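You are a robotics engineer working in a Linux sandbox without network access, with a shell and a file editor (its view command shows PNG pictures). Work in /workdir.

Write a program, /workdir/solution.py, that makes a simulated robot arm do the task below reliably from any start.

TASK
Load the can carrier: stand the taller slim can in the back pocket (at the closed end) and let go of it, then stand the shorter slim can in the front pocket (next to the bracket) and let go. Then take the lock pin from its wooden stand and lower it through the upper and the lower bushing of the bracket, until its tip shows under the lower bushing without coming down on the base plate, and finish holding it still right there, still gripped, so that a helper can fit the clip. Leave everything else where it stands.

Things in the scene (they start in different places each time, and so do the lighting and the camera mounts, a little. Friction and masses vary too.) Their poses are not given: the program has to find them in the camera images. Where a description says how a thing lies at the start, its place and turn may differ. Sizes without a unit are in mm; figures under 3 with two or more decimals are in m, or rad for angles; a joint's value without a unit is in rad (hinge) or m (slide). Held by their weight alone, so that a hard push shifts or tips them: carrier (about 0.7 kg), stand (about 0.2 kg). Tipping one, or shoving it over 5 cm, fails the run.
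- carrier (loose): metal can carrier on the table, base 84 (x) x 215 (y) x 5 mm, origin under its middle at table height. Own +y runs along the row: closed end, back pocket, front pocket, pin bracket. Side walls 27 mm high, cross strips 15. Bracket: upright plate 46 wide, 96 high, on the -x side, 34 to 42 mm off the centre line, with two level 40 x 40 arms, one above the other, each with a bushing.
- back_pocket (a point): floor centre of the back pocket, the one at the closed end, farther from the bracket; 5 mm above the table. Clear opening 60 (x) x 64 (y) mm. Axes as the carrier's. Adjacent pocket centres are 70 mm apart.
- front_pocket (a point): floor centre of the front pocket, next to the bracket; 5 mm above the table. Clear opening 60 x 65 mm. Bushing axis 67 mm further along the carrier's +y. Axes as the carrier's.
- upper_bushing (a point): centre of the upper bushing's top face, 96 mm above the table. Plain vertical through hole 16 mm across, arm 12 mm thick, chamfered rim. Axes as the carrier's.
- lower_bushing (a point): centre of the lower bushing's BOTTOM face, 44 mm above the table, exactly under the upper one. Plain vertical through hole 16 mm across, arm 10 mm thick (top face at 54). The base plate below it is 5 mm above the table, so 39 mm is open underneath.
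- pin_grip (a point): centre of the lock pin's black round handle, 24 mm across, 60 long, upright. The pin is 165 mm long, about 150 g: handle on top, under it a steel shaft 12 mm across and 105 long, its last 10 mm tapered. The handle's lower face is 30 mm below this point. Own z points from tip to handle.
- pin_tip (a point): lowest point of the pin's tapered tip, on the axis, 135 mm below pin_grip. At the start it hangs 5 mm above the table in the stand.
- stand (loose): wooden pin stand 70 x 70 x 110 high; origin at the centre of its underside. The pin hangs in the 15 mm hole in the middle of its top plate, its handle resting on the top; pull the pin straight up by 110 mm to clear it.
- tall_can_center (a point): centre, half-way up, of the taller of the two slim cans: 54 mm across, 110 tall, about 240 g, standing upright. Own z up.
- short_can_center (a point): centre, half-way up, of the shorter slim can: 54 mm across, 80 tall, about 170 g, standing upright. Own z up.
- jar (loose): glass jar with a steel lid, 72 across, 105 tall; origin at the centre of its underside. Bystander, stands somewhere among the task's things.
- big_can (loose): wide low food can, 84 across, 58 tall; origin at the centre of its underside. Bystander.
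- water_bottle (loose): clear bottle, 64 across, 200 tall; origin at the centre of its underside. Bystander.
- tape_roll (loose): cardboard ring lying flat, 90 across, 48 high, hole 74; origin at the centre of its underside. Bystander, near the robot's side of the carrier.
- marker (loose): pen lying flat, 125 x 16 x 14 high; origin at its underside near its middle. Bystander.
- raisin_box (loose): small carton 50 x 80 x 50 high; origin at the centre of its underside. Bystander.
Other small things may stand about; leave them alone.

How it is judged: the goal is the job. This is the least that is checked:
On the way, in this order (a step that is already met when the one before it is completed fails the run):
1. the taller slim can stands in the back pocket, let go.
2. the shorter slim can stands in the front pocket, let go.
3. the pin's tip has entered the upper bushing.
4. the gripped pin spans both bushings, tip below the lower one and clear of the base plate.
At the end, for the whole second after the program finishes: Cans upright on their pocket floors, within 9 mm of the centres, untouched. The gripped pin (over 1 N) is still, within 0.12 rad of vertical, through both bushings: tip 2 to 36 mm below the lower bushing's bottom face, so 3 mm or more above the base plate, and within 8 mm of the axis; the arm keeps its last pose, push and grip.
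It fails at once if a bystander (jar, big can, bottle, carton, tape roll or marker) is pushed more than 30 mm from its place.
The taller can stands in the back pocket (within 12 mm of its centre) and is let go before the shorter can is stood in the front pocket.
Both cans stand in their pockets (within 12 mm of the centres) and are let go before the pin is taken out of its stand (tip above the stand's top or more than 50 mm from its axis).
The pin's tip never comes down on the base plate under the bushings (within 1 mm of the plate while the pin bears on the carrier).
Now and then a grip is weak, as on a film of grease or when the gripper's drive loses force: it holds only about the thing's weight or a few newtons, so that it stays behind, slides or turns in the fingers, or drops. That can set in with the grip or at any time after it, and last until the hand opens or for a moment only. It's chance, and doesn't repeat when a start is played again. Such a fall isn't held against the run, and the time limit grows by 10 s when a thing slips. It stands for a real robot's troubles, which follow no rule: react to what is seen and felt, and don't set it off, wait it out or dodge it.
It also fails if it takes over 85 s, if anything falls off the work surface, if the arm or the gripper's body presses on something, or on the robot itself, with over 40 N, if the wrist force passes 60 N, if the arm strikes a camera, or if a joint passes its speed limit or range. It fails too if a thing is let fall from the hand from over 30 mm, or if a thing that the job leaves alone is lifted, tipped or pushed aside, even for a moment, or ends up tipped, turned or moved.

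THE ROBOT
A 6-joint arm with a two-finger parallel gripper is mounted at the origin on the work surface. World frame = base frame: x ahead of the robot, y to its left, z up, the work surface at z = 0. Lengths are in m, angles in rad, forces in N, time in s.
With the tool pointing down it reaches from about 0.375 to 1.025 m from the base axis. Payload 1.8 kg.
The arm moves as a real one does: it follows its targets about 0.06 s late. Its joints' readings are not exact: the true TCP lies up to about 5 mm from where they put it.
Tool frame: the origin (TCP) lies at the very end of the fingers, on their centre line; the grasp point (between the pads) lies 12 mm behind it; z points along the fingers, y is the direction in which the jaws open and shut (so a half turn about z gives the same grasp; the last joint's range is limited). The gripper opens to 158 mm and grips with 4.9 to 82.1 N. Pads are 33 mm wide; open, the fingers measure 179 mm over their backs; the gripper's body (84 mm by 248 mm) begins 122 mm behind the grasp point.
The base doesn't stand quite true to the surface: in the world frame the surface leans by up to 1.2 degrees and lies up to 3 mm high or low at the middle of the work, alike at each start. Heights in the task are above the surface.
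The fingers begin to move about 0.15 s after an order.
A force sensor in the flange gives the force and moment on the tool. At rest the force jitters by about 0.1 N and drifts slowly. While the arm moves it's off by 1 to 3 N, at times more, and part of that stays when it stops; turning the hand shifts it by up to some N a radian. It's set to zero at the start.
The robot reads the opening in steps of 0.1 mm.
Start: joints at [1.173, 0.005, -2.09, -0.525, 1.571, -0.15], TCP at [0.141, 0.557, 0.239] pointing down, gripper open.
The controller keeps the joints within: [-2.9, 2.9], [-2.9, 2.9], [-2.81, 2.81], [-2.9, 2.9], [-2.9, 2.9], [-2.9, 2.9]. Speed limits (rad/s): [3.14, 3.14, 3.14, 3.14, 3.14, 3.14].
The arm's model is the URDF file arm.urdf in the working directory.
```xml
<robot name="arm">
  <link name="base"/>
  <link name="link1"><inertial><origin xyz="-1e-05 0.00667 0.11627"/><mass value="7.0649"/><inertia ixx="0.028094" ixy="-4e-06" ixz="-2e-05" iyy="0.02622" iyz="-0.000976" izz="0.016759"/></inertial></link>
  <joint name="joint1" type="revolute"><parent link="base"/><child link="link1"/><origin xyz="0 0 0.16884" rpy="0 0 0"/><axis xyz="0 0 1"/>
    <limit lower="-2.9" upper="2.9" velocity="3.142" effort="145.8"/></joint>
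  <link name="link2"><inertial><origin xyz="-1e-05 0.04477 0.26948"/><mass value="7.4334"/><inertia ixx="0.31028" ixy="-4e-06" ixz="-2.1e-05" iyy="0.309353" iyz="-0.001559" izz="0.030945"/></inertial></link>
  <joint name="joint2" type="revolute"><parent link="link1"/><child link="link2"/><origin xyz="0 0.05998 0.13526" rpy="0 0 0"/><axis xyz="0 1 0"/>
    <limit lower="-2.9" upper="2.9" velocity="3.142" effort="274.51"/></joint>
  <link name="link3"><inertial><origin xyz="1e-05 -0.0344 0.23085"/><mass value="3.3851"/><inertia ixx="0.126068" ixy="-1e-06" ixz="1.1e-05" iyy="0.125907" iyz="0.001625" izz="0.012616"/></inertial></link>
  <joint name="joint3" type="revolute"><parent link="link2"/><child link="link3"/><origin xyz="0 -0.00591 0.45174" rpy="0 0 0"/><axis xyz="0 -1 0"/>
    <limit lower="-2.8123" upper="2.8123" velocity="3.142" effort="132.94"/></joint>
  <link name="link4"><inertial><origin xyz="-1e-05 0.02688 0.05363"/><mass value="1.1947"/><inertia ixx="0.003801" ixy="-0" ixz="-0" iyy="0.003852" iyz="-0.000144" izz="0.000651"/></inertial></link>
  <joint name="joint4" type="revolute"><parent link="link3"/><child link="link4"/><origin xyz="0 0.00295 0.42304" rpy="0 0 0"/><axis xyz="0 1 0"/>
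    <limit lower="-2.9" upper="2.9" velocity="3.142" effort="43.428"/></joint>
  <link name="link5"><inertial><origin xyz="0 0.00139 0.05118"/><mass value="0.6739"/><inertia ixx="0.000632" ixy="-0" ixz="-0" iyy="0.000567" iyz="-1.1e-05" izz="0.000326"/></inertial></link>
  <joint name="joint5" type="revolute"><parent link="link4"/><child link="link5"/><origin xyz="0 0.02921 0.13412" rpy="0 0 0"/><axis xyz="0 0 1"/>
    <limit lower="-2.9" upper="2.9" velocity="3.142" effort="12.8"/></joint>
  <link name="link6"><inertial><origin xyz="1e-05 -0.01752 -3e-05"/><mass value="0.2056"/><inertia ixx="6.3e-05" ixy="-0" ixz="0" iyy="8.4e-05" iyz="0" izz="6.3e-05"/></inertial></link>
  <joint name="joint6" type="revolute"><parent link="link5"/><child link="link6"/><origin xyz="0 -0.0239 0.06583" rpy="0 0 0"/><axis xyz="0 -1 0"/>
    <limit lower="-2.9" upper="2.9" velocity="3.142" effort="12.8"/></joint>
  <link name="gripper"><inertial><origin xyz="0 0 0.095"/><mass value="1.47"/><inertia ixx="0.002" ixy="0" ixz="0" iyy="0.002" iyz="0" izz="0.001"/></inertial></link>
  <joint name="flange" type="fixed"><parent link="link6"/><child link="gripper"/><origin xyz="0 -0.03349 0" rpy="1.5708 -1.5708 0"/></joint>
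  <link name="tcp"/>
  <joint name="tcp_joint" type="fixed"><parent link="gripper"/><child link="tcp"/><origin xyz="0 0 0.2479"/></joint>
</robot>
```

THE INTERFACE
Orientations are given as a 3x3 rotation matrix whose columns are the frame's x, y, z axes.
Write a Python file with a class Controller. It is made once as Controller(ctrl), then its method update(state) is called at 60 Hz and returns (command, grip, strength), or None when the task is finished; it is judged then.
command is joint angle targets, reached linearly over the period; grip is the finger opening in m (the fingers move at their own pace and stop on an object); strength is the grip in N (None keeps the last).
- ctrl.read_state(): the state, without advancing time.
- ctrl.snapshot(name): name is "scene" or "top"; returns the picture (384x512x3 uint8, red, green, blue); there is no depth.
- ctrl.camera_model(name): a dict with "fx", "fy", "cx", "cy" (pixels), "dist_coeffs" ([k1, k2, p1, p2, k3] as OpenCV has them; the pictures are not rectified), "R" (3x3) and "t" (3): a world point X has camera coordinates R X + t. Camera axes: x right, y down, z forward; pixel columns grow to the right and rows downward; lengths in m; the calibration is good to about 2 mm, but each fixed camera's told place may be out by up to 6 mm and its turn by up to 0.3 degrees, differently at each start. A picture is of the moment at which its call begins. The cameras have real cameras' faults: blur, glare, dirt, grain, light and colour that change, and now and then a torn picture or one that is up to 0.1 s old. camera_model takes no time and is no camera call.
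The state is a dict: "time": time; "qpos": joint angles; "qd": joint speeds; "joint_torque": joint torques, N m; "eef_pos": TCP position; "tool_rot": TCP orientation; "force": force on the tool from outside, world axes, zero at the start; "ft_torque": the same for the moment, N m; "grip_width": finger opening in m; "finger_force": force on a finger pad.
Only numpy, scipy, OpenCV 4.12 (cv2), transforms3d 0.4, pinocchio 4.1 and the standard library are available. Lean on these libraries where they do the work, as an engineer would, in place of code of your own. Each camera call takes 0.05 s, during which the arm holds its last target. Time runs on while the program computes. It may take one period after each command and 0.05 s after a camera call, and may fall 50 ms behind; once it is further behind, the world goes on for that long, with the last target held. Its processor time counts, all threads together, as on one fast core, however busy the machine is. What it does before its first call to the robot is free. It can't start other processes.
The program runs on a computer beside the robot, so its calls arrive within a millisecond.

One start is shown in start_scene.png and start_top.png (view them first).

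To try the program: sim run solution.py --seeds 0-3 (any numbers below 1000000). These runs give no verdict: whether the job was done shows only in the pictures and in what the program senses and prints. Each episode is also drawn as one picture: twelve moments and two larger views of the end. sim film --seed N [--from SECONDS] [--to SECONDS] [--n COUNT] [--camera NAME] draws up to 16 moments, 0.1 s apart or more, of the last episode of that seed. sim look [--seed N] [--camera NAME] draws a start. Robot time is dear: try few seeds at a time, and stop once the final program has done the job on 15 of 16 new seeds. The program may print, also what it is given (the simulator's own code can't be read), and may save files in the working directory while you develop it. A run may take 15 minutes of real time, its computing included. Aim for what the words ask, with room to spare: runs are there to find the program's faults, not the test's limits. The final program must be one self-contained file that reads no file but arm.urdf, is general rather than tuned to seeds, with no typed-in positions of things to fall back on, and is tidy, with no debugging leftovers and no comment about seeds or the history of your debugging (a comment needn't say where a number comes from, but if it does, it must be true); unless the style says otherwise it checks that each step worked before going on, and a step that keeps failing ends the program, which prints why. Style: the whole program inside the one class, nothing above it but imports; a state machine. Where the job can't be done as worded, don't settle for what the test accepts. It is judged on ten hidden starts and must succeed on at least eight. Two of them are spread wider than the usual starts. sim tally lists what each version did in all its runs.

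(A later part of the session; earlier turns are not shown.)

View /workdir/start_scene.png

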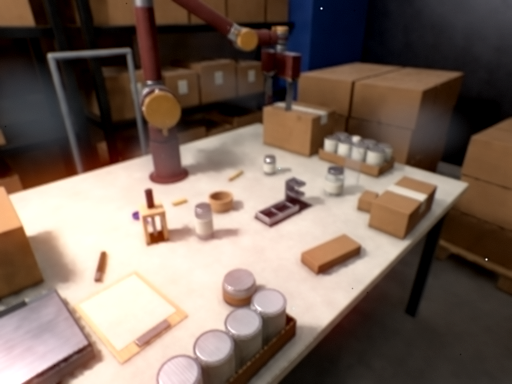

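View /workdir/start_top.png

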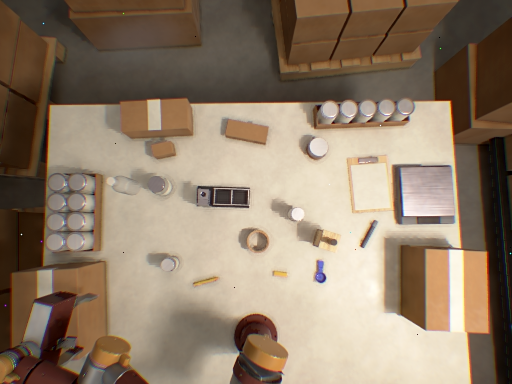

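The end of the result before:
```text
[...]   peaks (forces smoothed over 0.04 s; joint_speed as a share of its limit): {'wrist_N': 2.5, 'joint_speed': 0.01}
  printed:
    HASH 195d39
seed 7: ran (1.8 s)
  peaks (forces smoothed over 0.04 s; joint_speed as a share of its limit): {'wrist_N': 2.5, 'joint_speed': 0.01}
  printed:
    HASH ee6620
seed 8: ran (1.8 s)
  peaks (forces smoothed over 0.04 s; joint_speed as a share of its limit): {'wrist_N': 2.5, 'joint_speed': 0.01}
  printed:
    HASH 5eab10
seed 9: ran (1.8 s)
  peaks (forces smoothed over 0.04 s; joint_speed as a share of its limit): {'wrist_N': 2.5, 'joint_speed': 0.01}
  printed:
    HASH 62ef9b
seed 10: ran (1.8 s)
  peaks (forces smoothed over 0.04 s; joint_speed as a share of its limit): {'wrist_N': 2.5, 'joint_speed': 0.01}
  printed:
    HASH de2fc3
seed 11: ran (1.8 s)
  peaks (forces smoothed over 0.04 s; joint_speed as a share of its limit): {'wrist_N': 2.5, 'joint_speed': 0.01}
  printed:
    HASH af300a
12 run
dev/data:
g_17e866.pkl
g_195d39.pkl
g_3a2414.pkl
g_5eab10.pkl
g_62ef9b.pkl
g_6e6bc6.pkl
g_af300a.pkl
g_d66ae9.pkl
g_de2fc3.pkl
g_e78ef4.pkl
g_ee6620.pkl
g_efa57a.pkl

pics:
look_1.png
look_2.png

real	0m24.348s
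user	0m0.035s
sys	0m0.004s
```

```bash
cd /workdir/dev/data; i=0; for h in 6e6bc6 3a2414 e78ef4 efa57a 17e866 d66ae9 195d39 ee6620 5eab10 62ef9b de2fc3 af300a; do mv g_$h.pkl s$i.pkl; i=$((i+1)); done; cd ..; python -c "
import pickle,cv2,numpy as np
np.set_printoptions(precision=3,suppress=True)
D=[pickle.load(open(f'data/s{i}.pkl','rb')) for i in range(12)]
for d in D:
  print([(-d[n]['R'].T@d[n]['t'],d[n]['R'][2],round(d[n]['fx'],1)) for n in ('top_m','scene_m')])
for n in ('top','scene'):
  ims=[np.median(d[n],0).astype(np.uint8)[...,::-1] for d in D]
  cv2.imwrite(n+'.png',np.vstack([np.hstack(ims[r*3:r*3+3]) for r in range(4)]))
"
```

View /workdir/dev/top.png

View /workdir/dev/scene.png

```text
[(array([0.443, 0.004, 1.246]), array([ 0.098, -0.021, -0.995]), 305.8), (array([ 1.229, -0.661,  0.635]), array([-0.629,  0.602, -0.493]), 340.9)]
[(array([0.426, 0.015, 1.267]), array([ 0.107, -0.018, -0.994]), 305.8), (array([ 1.231, -0.683,  0.597]), array([-0.629,  0.626, -0.461]), 340.9)]
[(array([0.437, 0.032, 1.272]), array([ 0.103, -0.043, -0.994]), 305.8), (array([ 1.248, -0.655,  0.621]), array([-0.642,  0.59 , -0.489]), 340.9)]
[(array([0.45 , 0.015, 1.273]), array([ 0.073, -0.008, -0.997]), 305.8), (array([ 1.247, -0.67 ,  0.622]), array([-0.635,  0.597, -0.49 ]), 340.9)]
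[(array([0.427, 0.002, 1.27 ]), array([ 0.11 , -0.003, -0.994]), 305.8), (array([ 1.245, -0.645,  0.622]), array([-0.65 ,  0.597, -0.47 ]), 340.9)]
[(array([0.436, 0.026, 1.257]), array([ 0.093, -0.037, -0.995]), 305.8), (array([ 1.235, -0.673,  0.621]), array([-0.627,  0.616, -0.478]), 340.9)]
[(array([0.463, 0.001, 1.26 ]), array([ 0.082, -0.02 , -0.996]), 305.8), (array([ 1.23 , -0.667,  0.628]), array([-0.627,  0.611, -0.483]), 340.9)]
[(array([0.423, 0.005, 1.251]), array([ 0.11 , -0.002, -0.994]), 305.8), (array([ 1.222, -0.679,  0.597]), array([-0.629,  0.62 , -0.47 ]), 340.9)]
[(array([0.458, 0.023, 1.262]), array([ 0.081, -0.043, -0.996]), 305.8), (array([ 1.261, -0.662,  0.596]), array([-0.665,  0.594, -0.452]), 340.9)]
[(array([0.436, 0.014, 1.271]), array([ 0.107, -0.023, -0.994]), 305.8), (array([ 1.236, -0.654,  0.608]), array([-0.635,  0.619, -0.461]), 340.9)]
[(array([0.463, 0.005, 1.277]), array([ 0.059, -0.025, -0.998]), 305.8), (array([ 1.232, -0.656,  0.619]), array([-0.616,  0.613, -0.494]), 340.9)]
[(array([0.433, 0.007, 1.277]), array([ 0.1  , -0.005, -0.995]), 305.8), (array([ 1.223, -0.645,  0.62 ]), array([-0.643,  0.59 , -0.489]), 340.9)]
```

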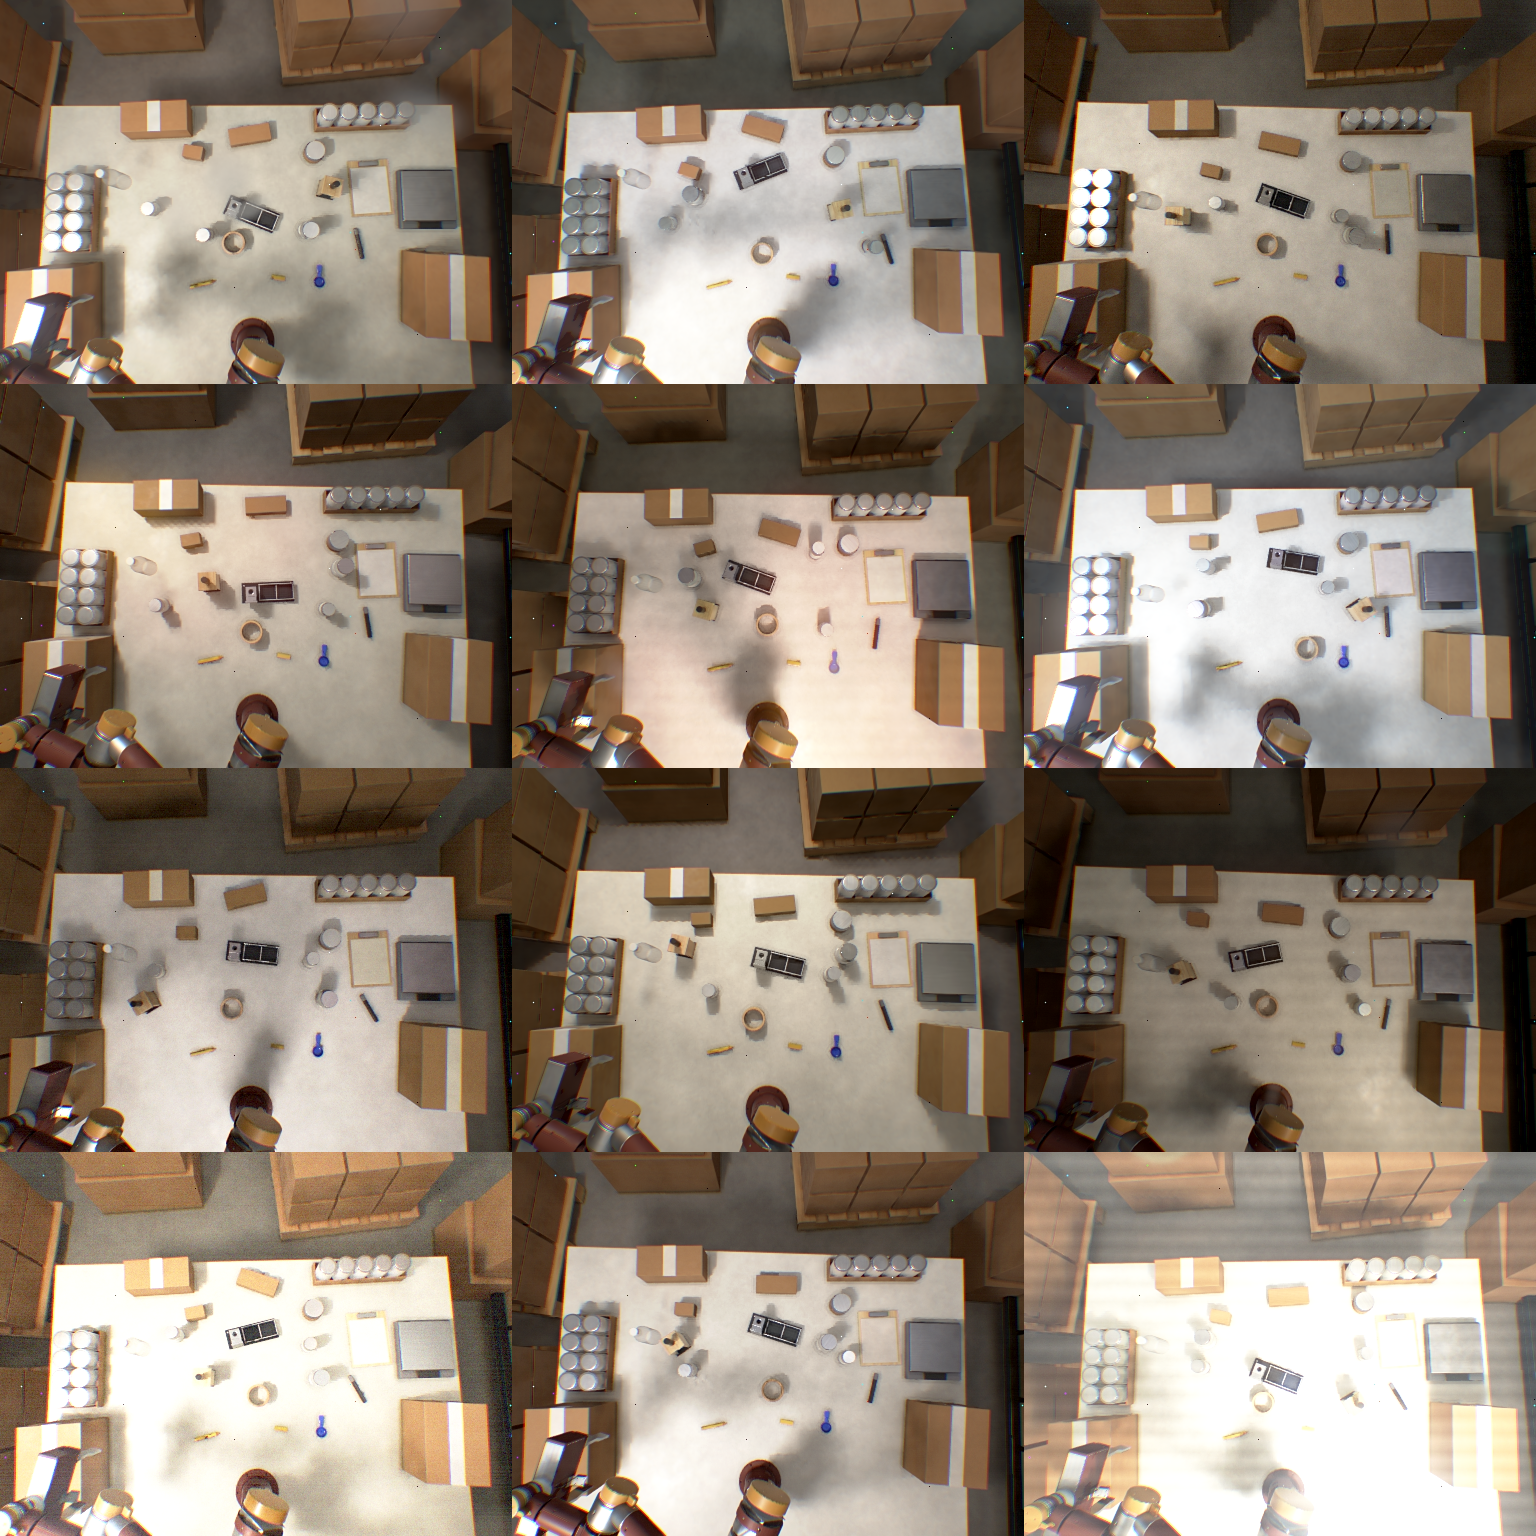

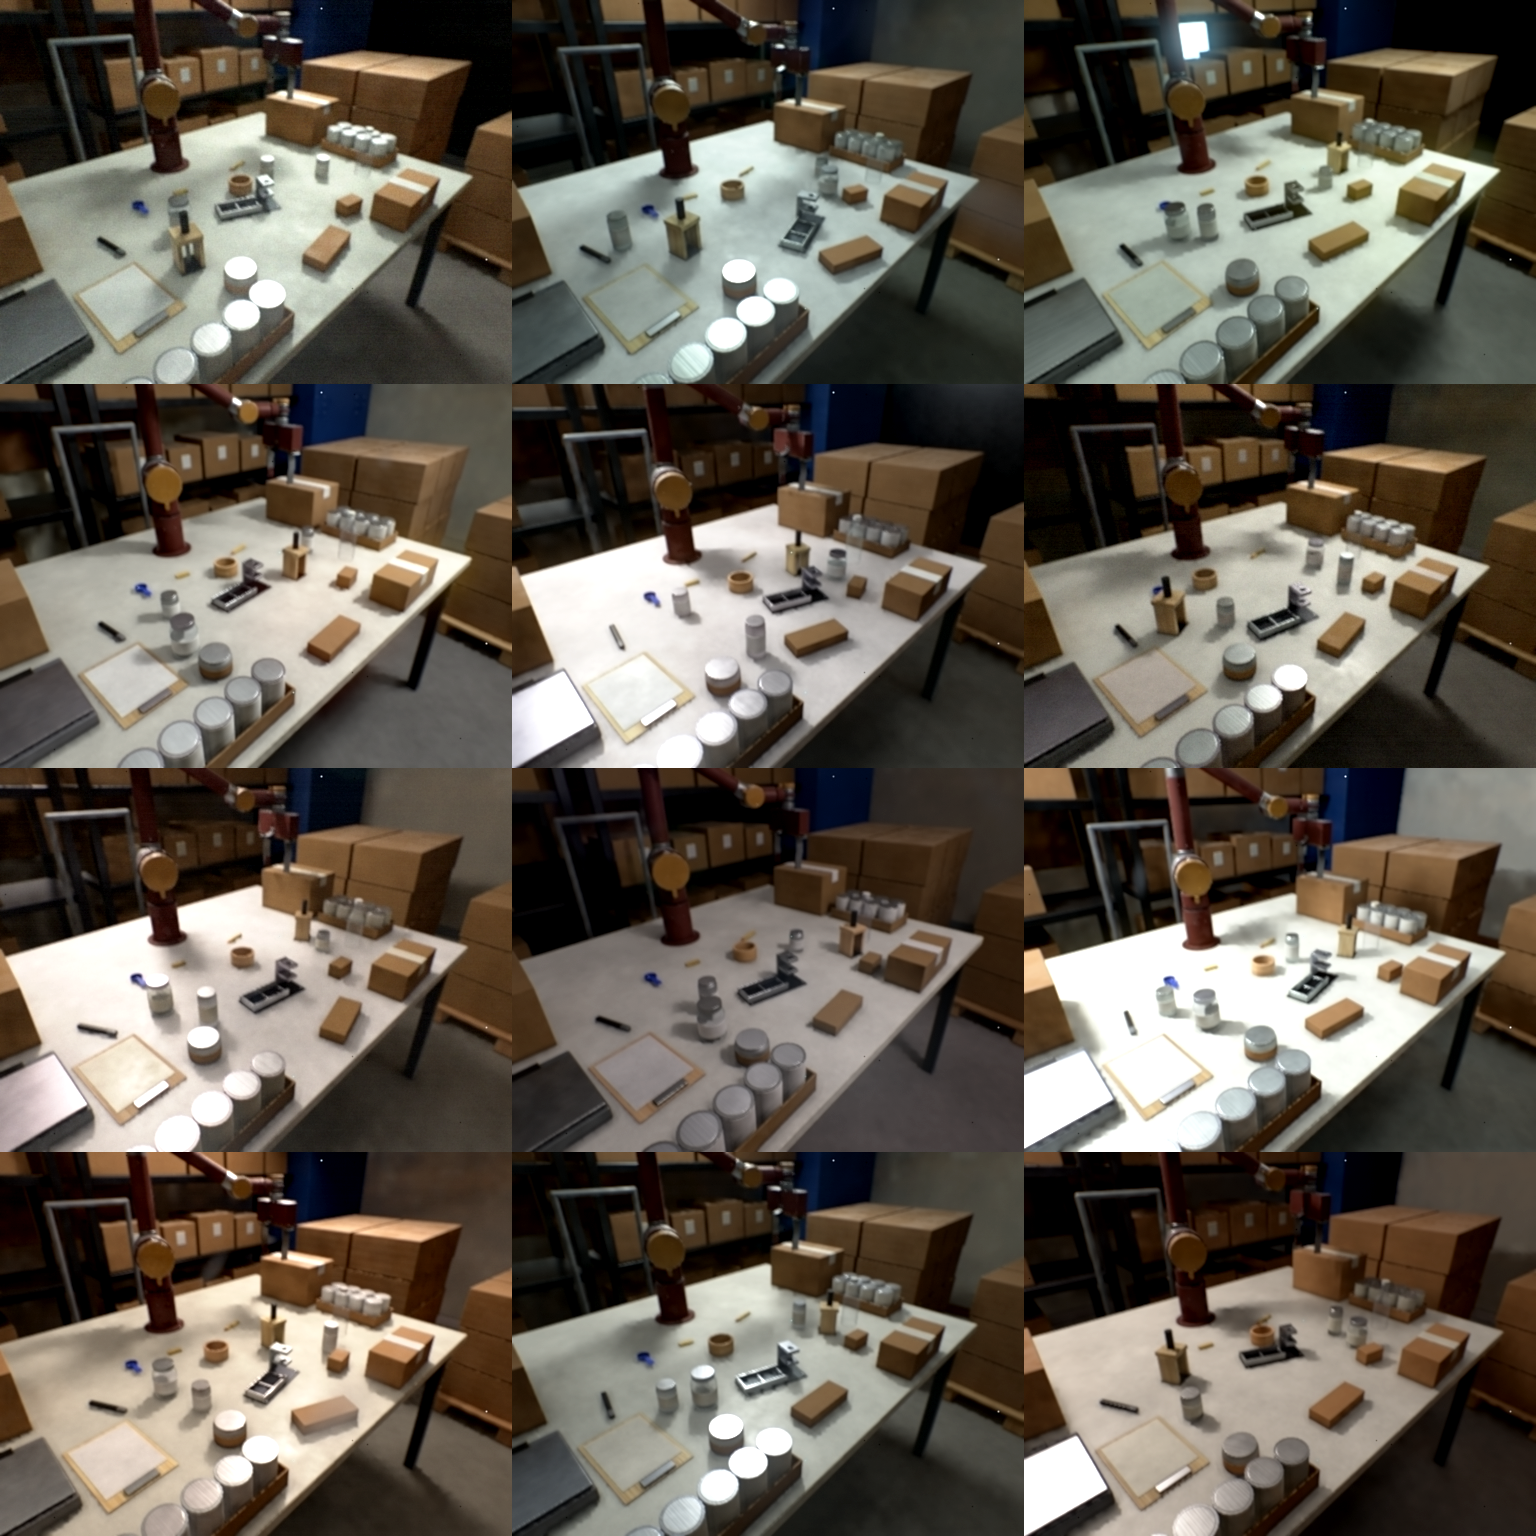

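```bash
cd /workdir/dev; python -c "
import pickle,cv2,numpy as np
D=[pickle.load(open(f'data/s{i}.pkl','rb')) for i in range(12)]
for n,sl in (('top',np.s_[130:270,100:400]),('scene',np.s_[125:295,85:385])):
  ims=[cv2.resize(np.median(d[n],0).astype(np.uint8)[...,::-1][sl],None,fx=3.2,fy=3.2,interpolation=cv2.INTER_CUBIC) for d in D]
  for k in range(2): cv2.imwrite(n+str(k)+'.png',np.vstack([np.hstack(ims[k*6+r*2:k*6+r*2+2]) for r in range(3)]))
for d in D:
  print([[round(float(im.mean())) for im in d[n]] for n in ('top','scene')],[[round(float(np.abs(im-np.median(d[n],0)).mean()),1) for im in d[n]] for n in ('top','scene')])
"
```

View /workdir/dev/top0.png

View /workdir/dev/top1.png

View /workdir/dev/scene0.png

View /workdir/dev/scene1.png

```text
[[124, 124, 124, 124, 124], [94, 94, 90, 92, 92]] [[0.2, 0.2, 0.2, 0.2, 0.1], [7.9, 7.5, 6.1, 6.9, 7.5]]
[[130, 130, 130, 130, 130], [83, 82, 82, 79, 86]] [[0.3, 0.3, 0.3, 0.3, 0.3], [2.1, 1.1, 1.7, 3.4, 3.6]]
[[99, 99, 99, 99, 99], [87, 86, 85, 87, 87]] [[3.6, 3.5, 3.4, 3.5, 3.6], [1.6, 1.4, 1.4, 1.5, 1.6]]
[[112, 112, 112, 112, 112], [101, 101, 94, 97, 99]] [[1.0, 1.1, 1.0, 1.0, 1.0], [2.5, 3.1, 4.9, 1.9, 1.1]]
[[118, 118, 118, 119, 119], [96, 94, 97, 96, 96]] [[3.6, 3.2, 2.8, 3.3, 3.6], [3.8, 3.6, 3.0, 3.1, 3.8]]
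[[145, 145, 146, 146, 145], [78, 78, 78, 78, 74]] [[0.2, 0.3, 0.1, 0.2, 0.1], [2.3, 2.2, 2.4, 2.3, 3.8]]
[[114, 114, 114, 114, 114], [100, 105, 104, 104, 106]] [[4.6, 4.4, 4.2, 4.3, 4.6], [4.1, 1.4, 1.2, 1.2, 2.6]]
[[113, 113, 113, 113, 113], [67, 65, 67, 67, 69]] [[0.6, 0.5, 0.5, 0.5, 0.6], [0.8, 1.9, 0.4, 0.5, 2.1]]
[[76, 76, 77, 77, 76], [116, 119, 119, 119, 119]] [[4.2, 3.7, 3.4, 3.7, 4.2], [2.6, 0.3, 0.3, 0.3, 0.3]]
[[174, 174, 174, 174, 174], [99, 95, 95, 97, 95]] [[5.2, 5.2, 5.6, 5.2, 5.1], [3.7, 0.8, 0.7, 1.4, 0.7]]
[[128, 128, 128, 128, 128], [80, 80, 80, 80, 80]] [[1.1, 1.2, 1.1, 1.1, 1.0], [0.5, 0.6, 0.9, 0.6, 0.5]]
[[195, 194, 194, 194, 196], [79, 79, 79, 80, 79]] [[11.7, 10.4, 9.4, 10.5, 10.8], [0.3, 0.4, 0.3, 1.2, 0.3]]
```

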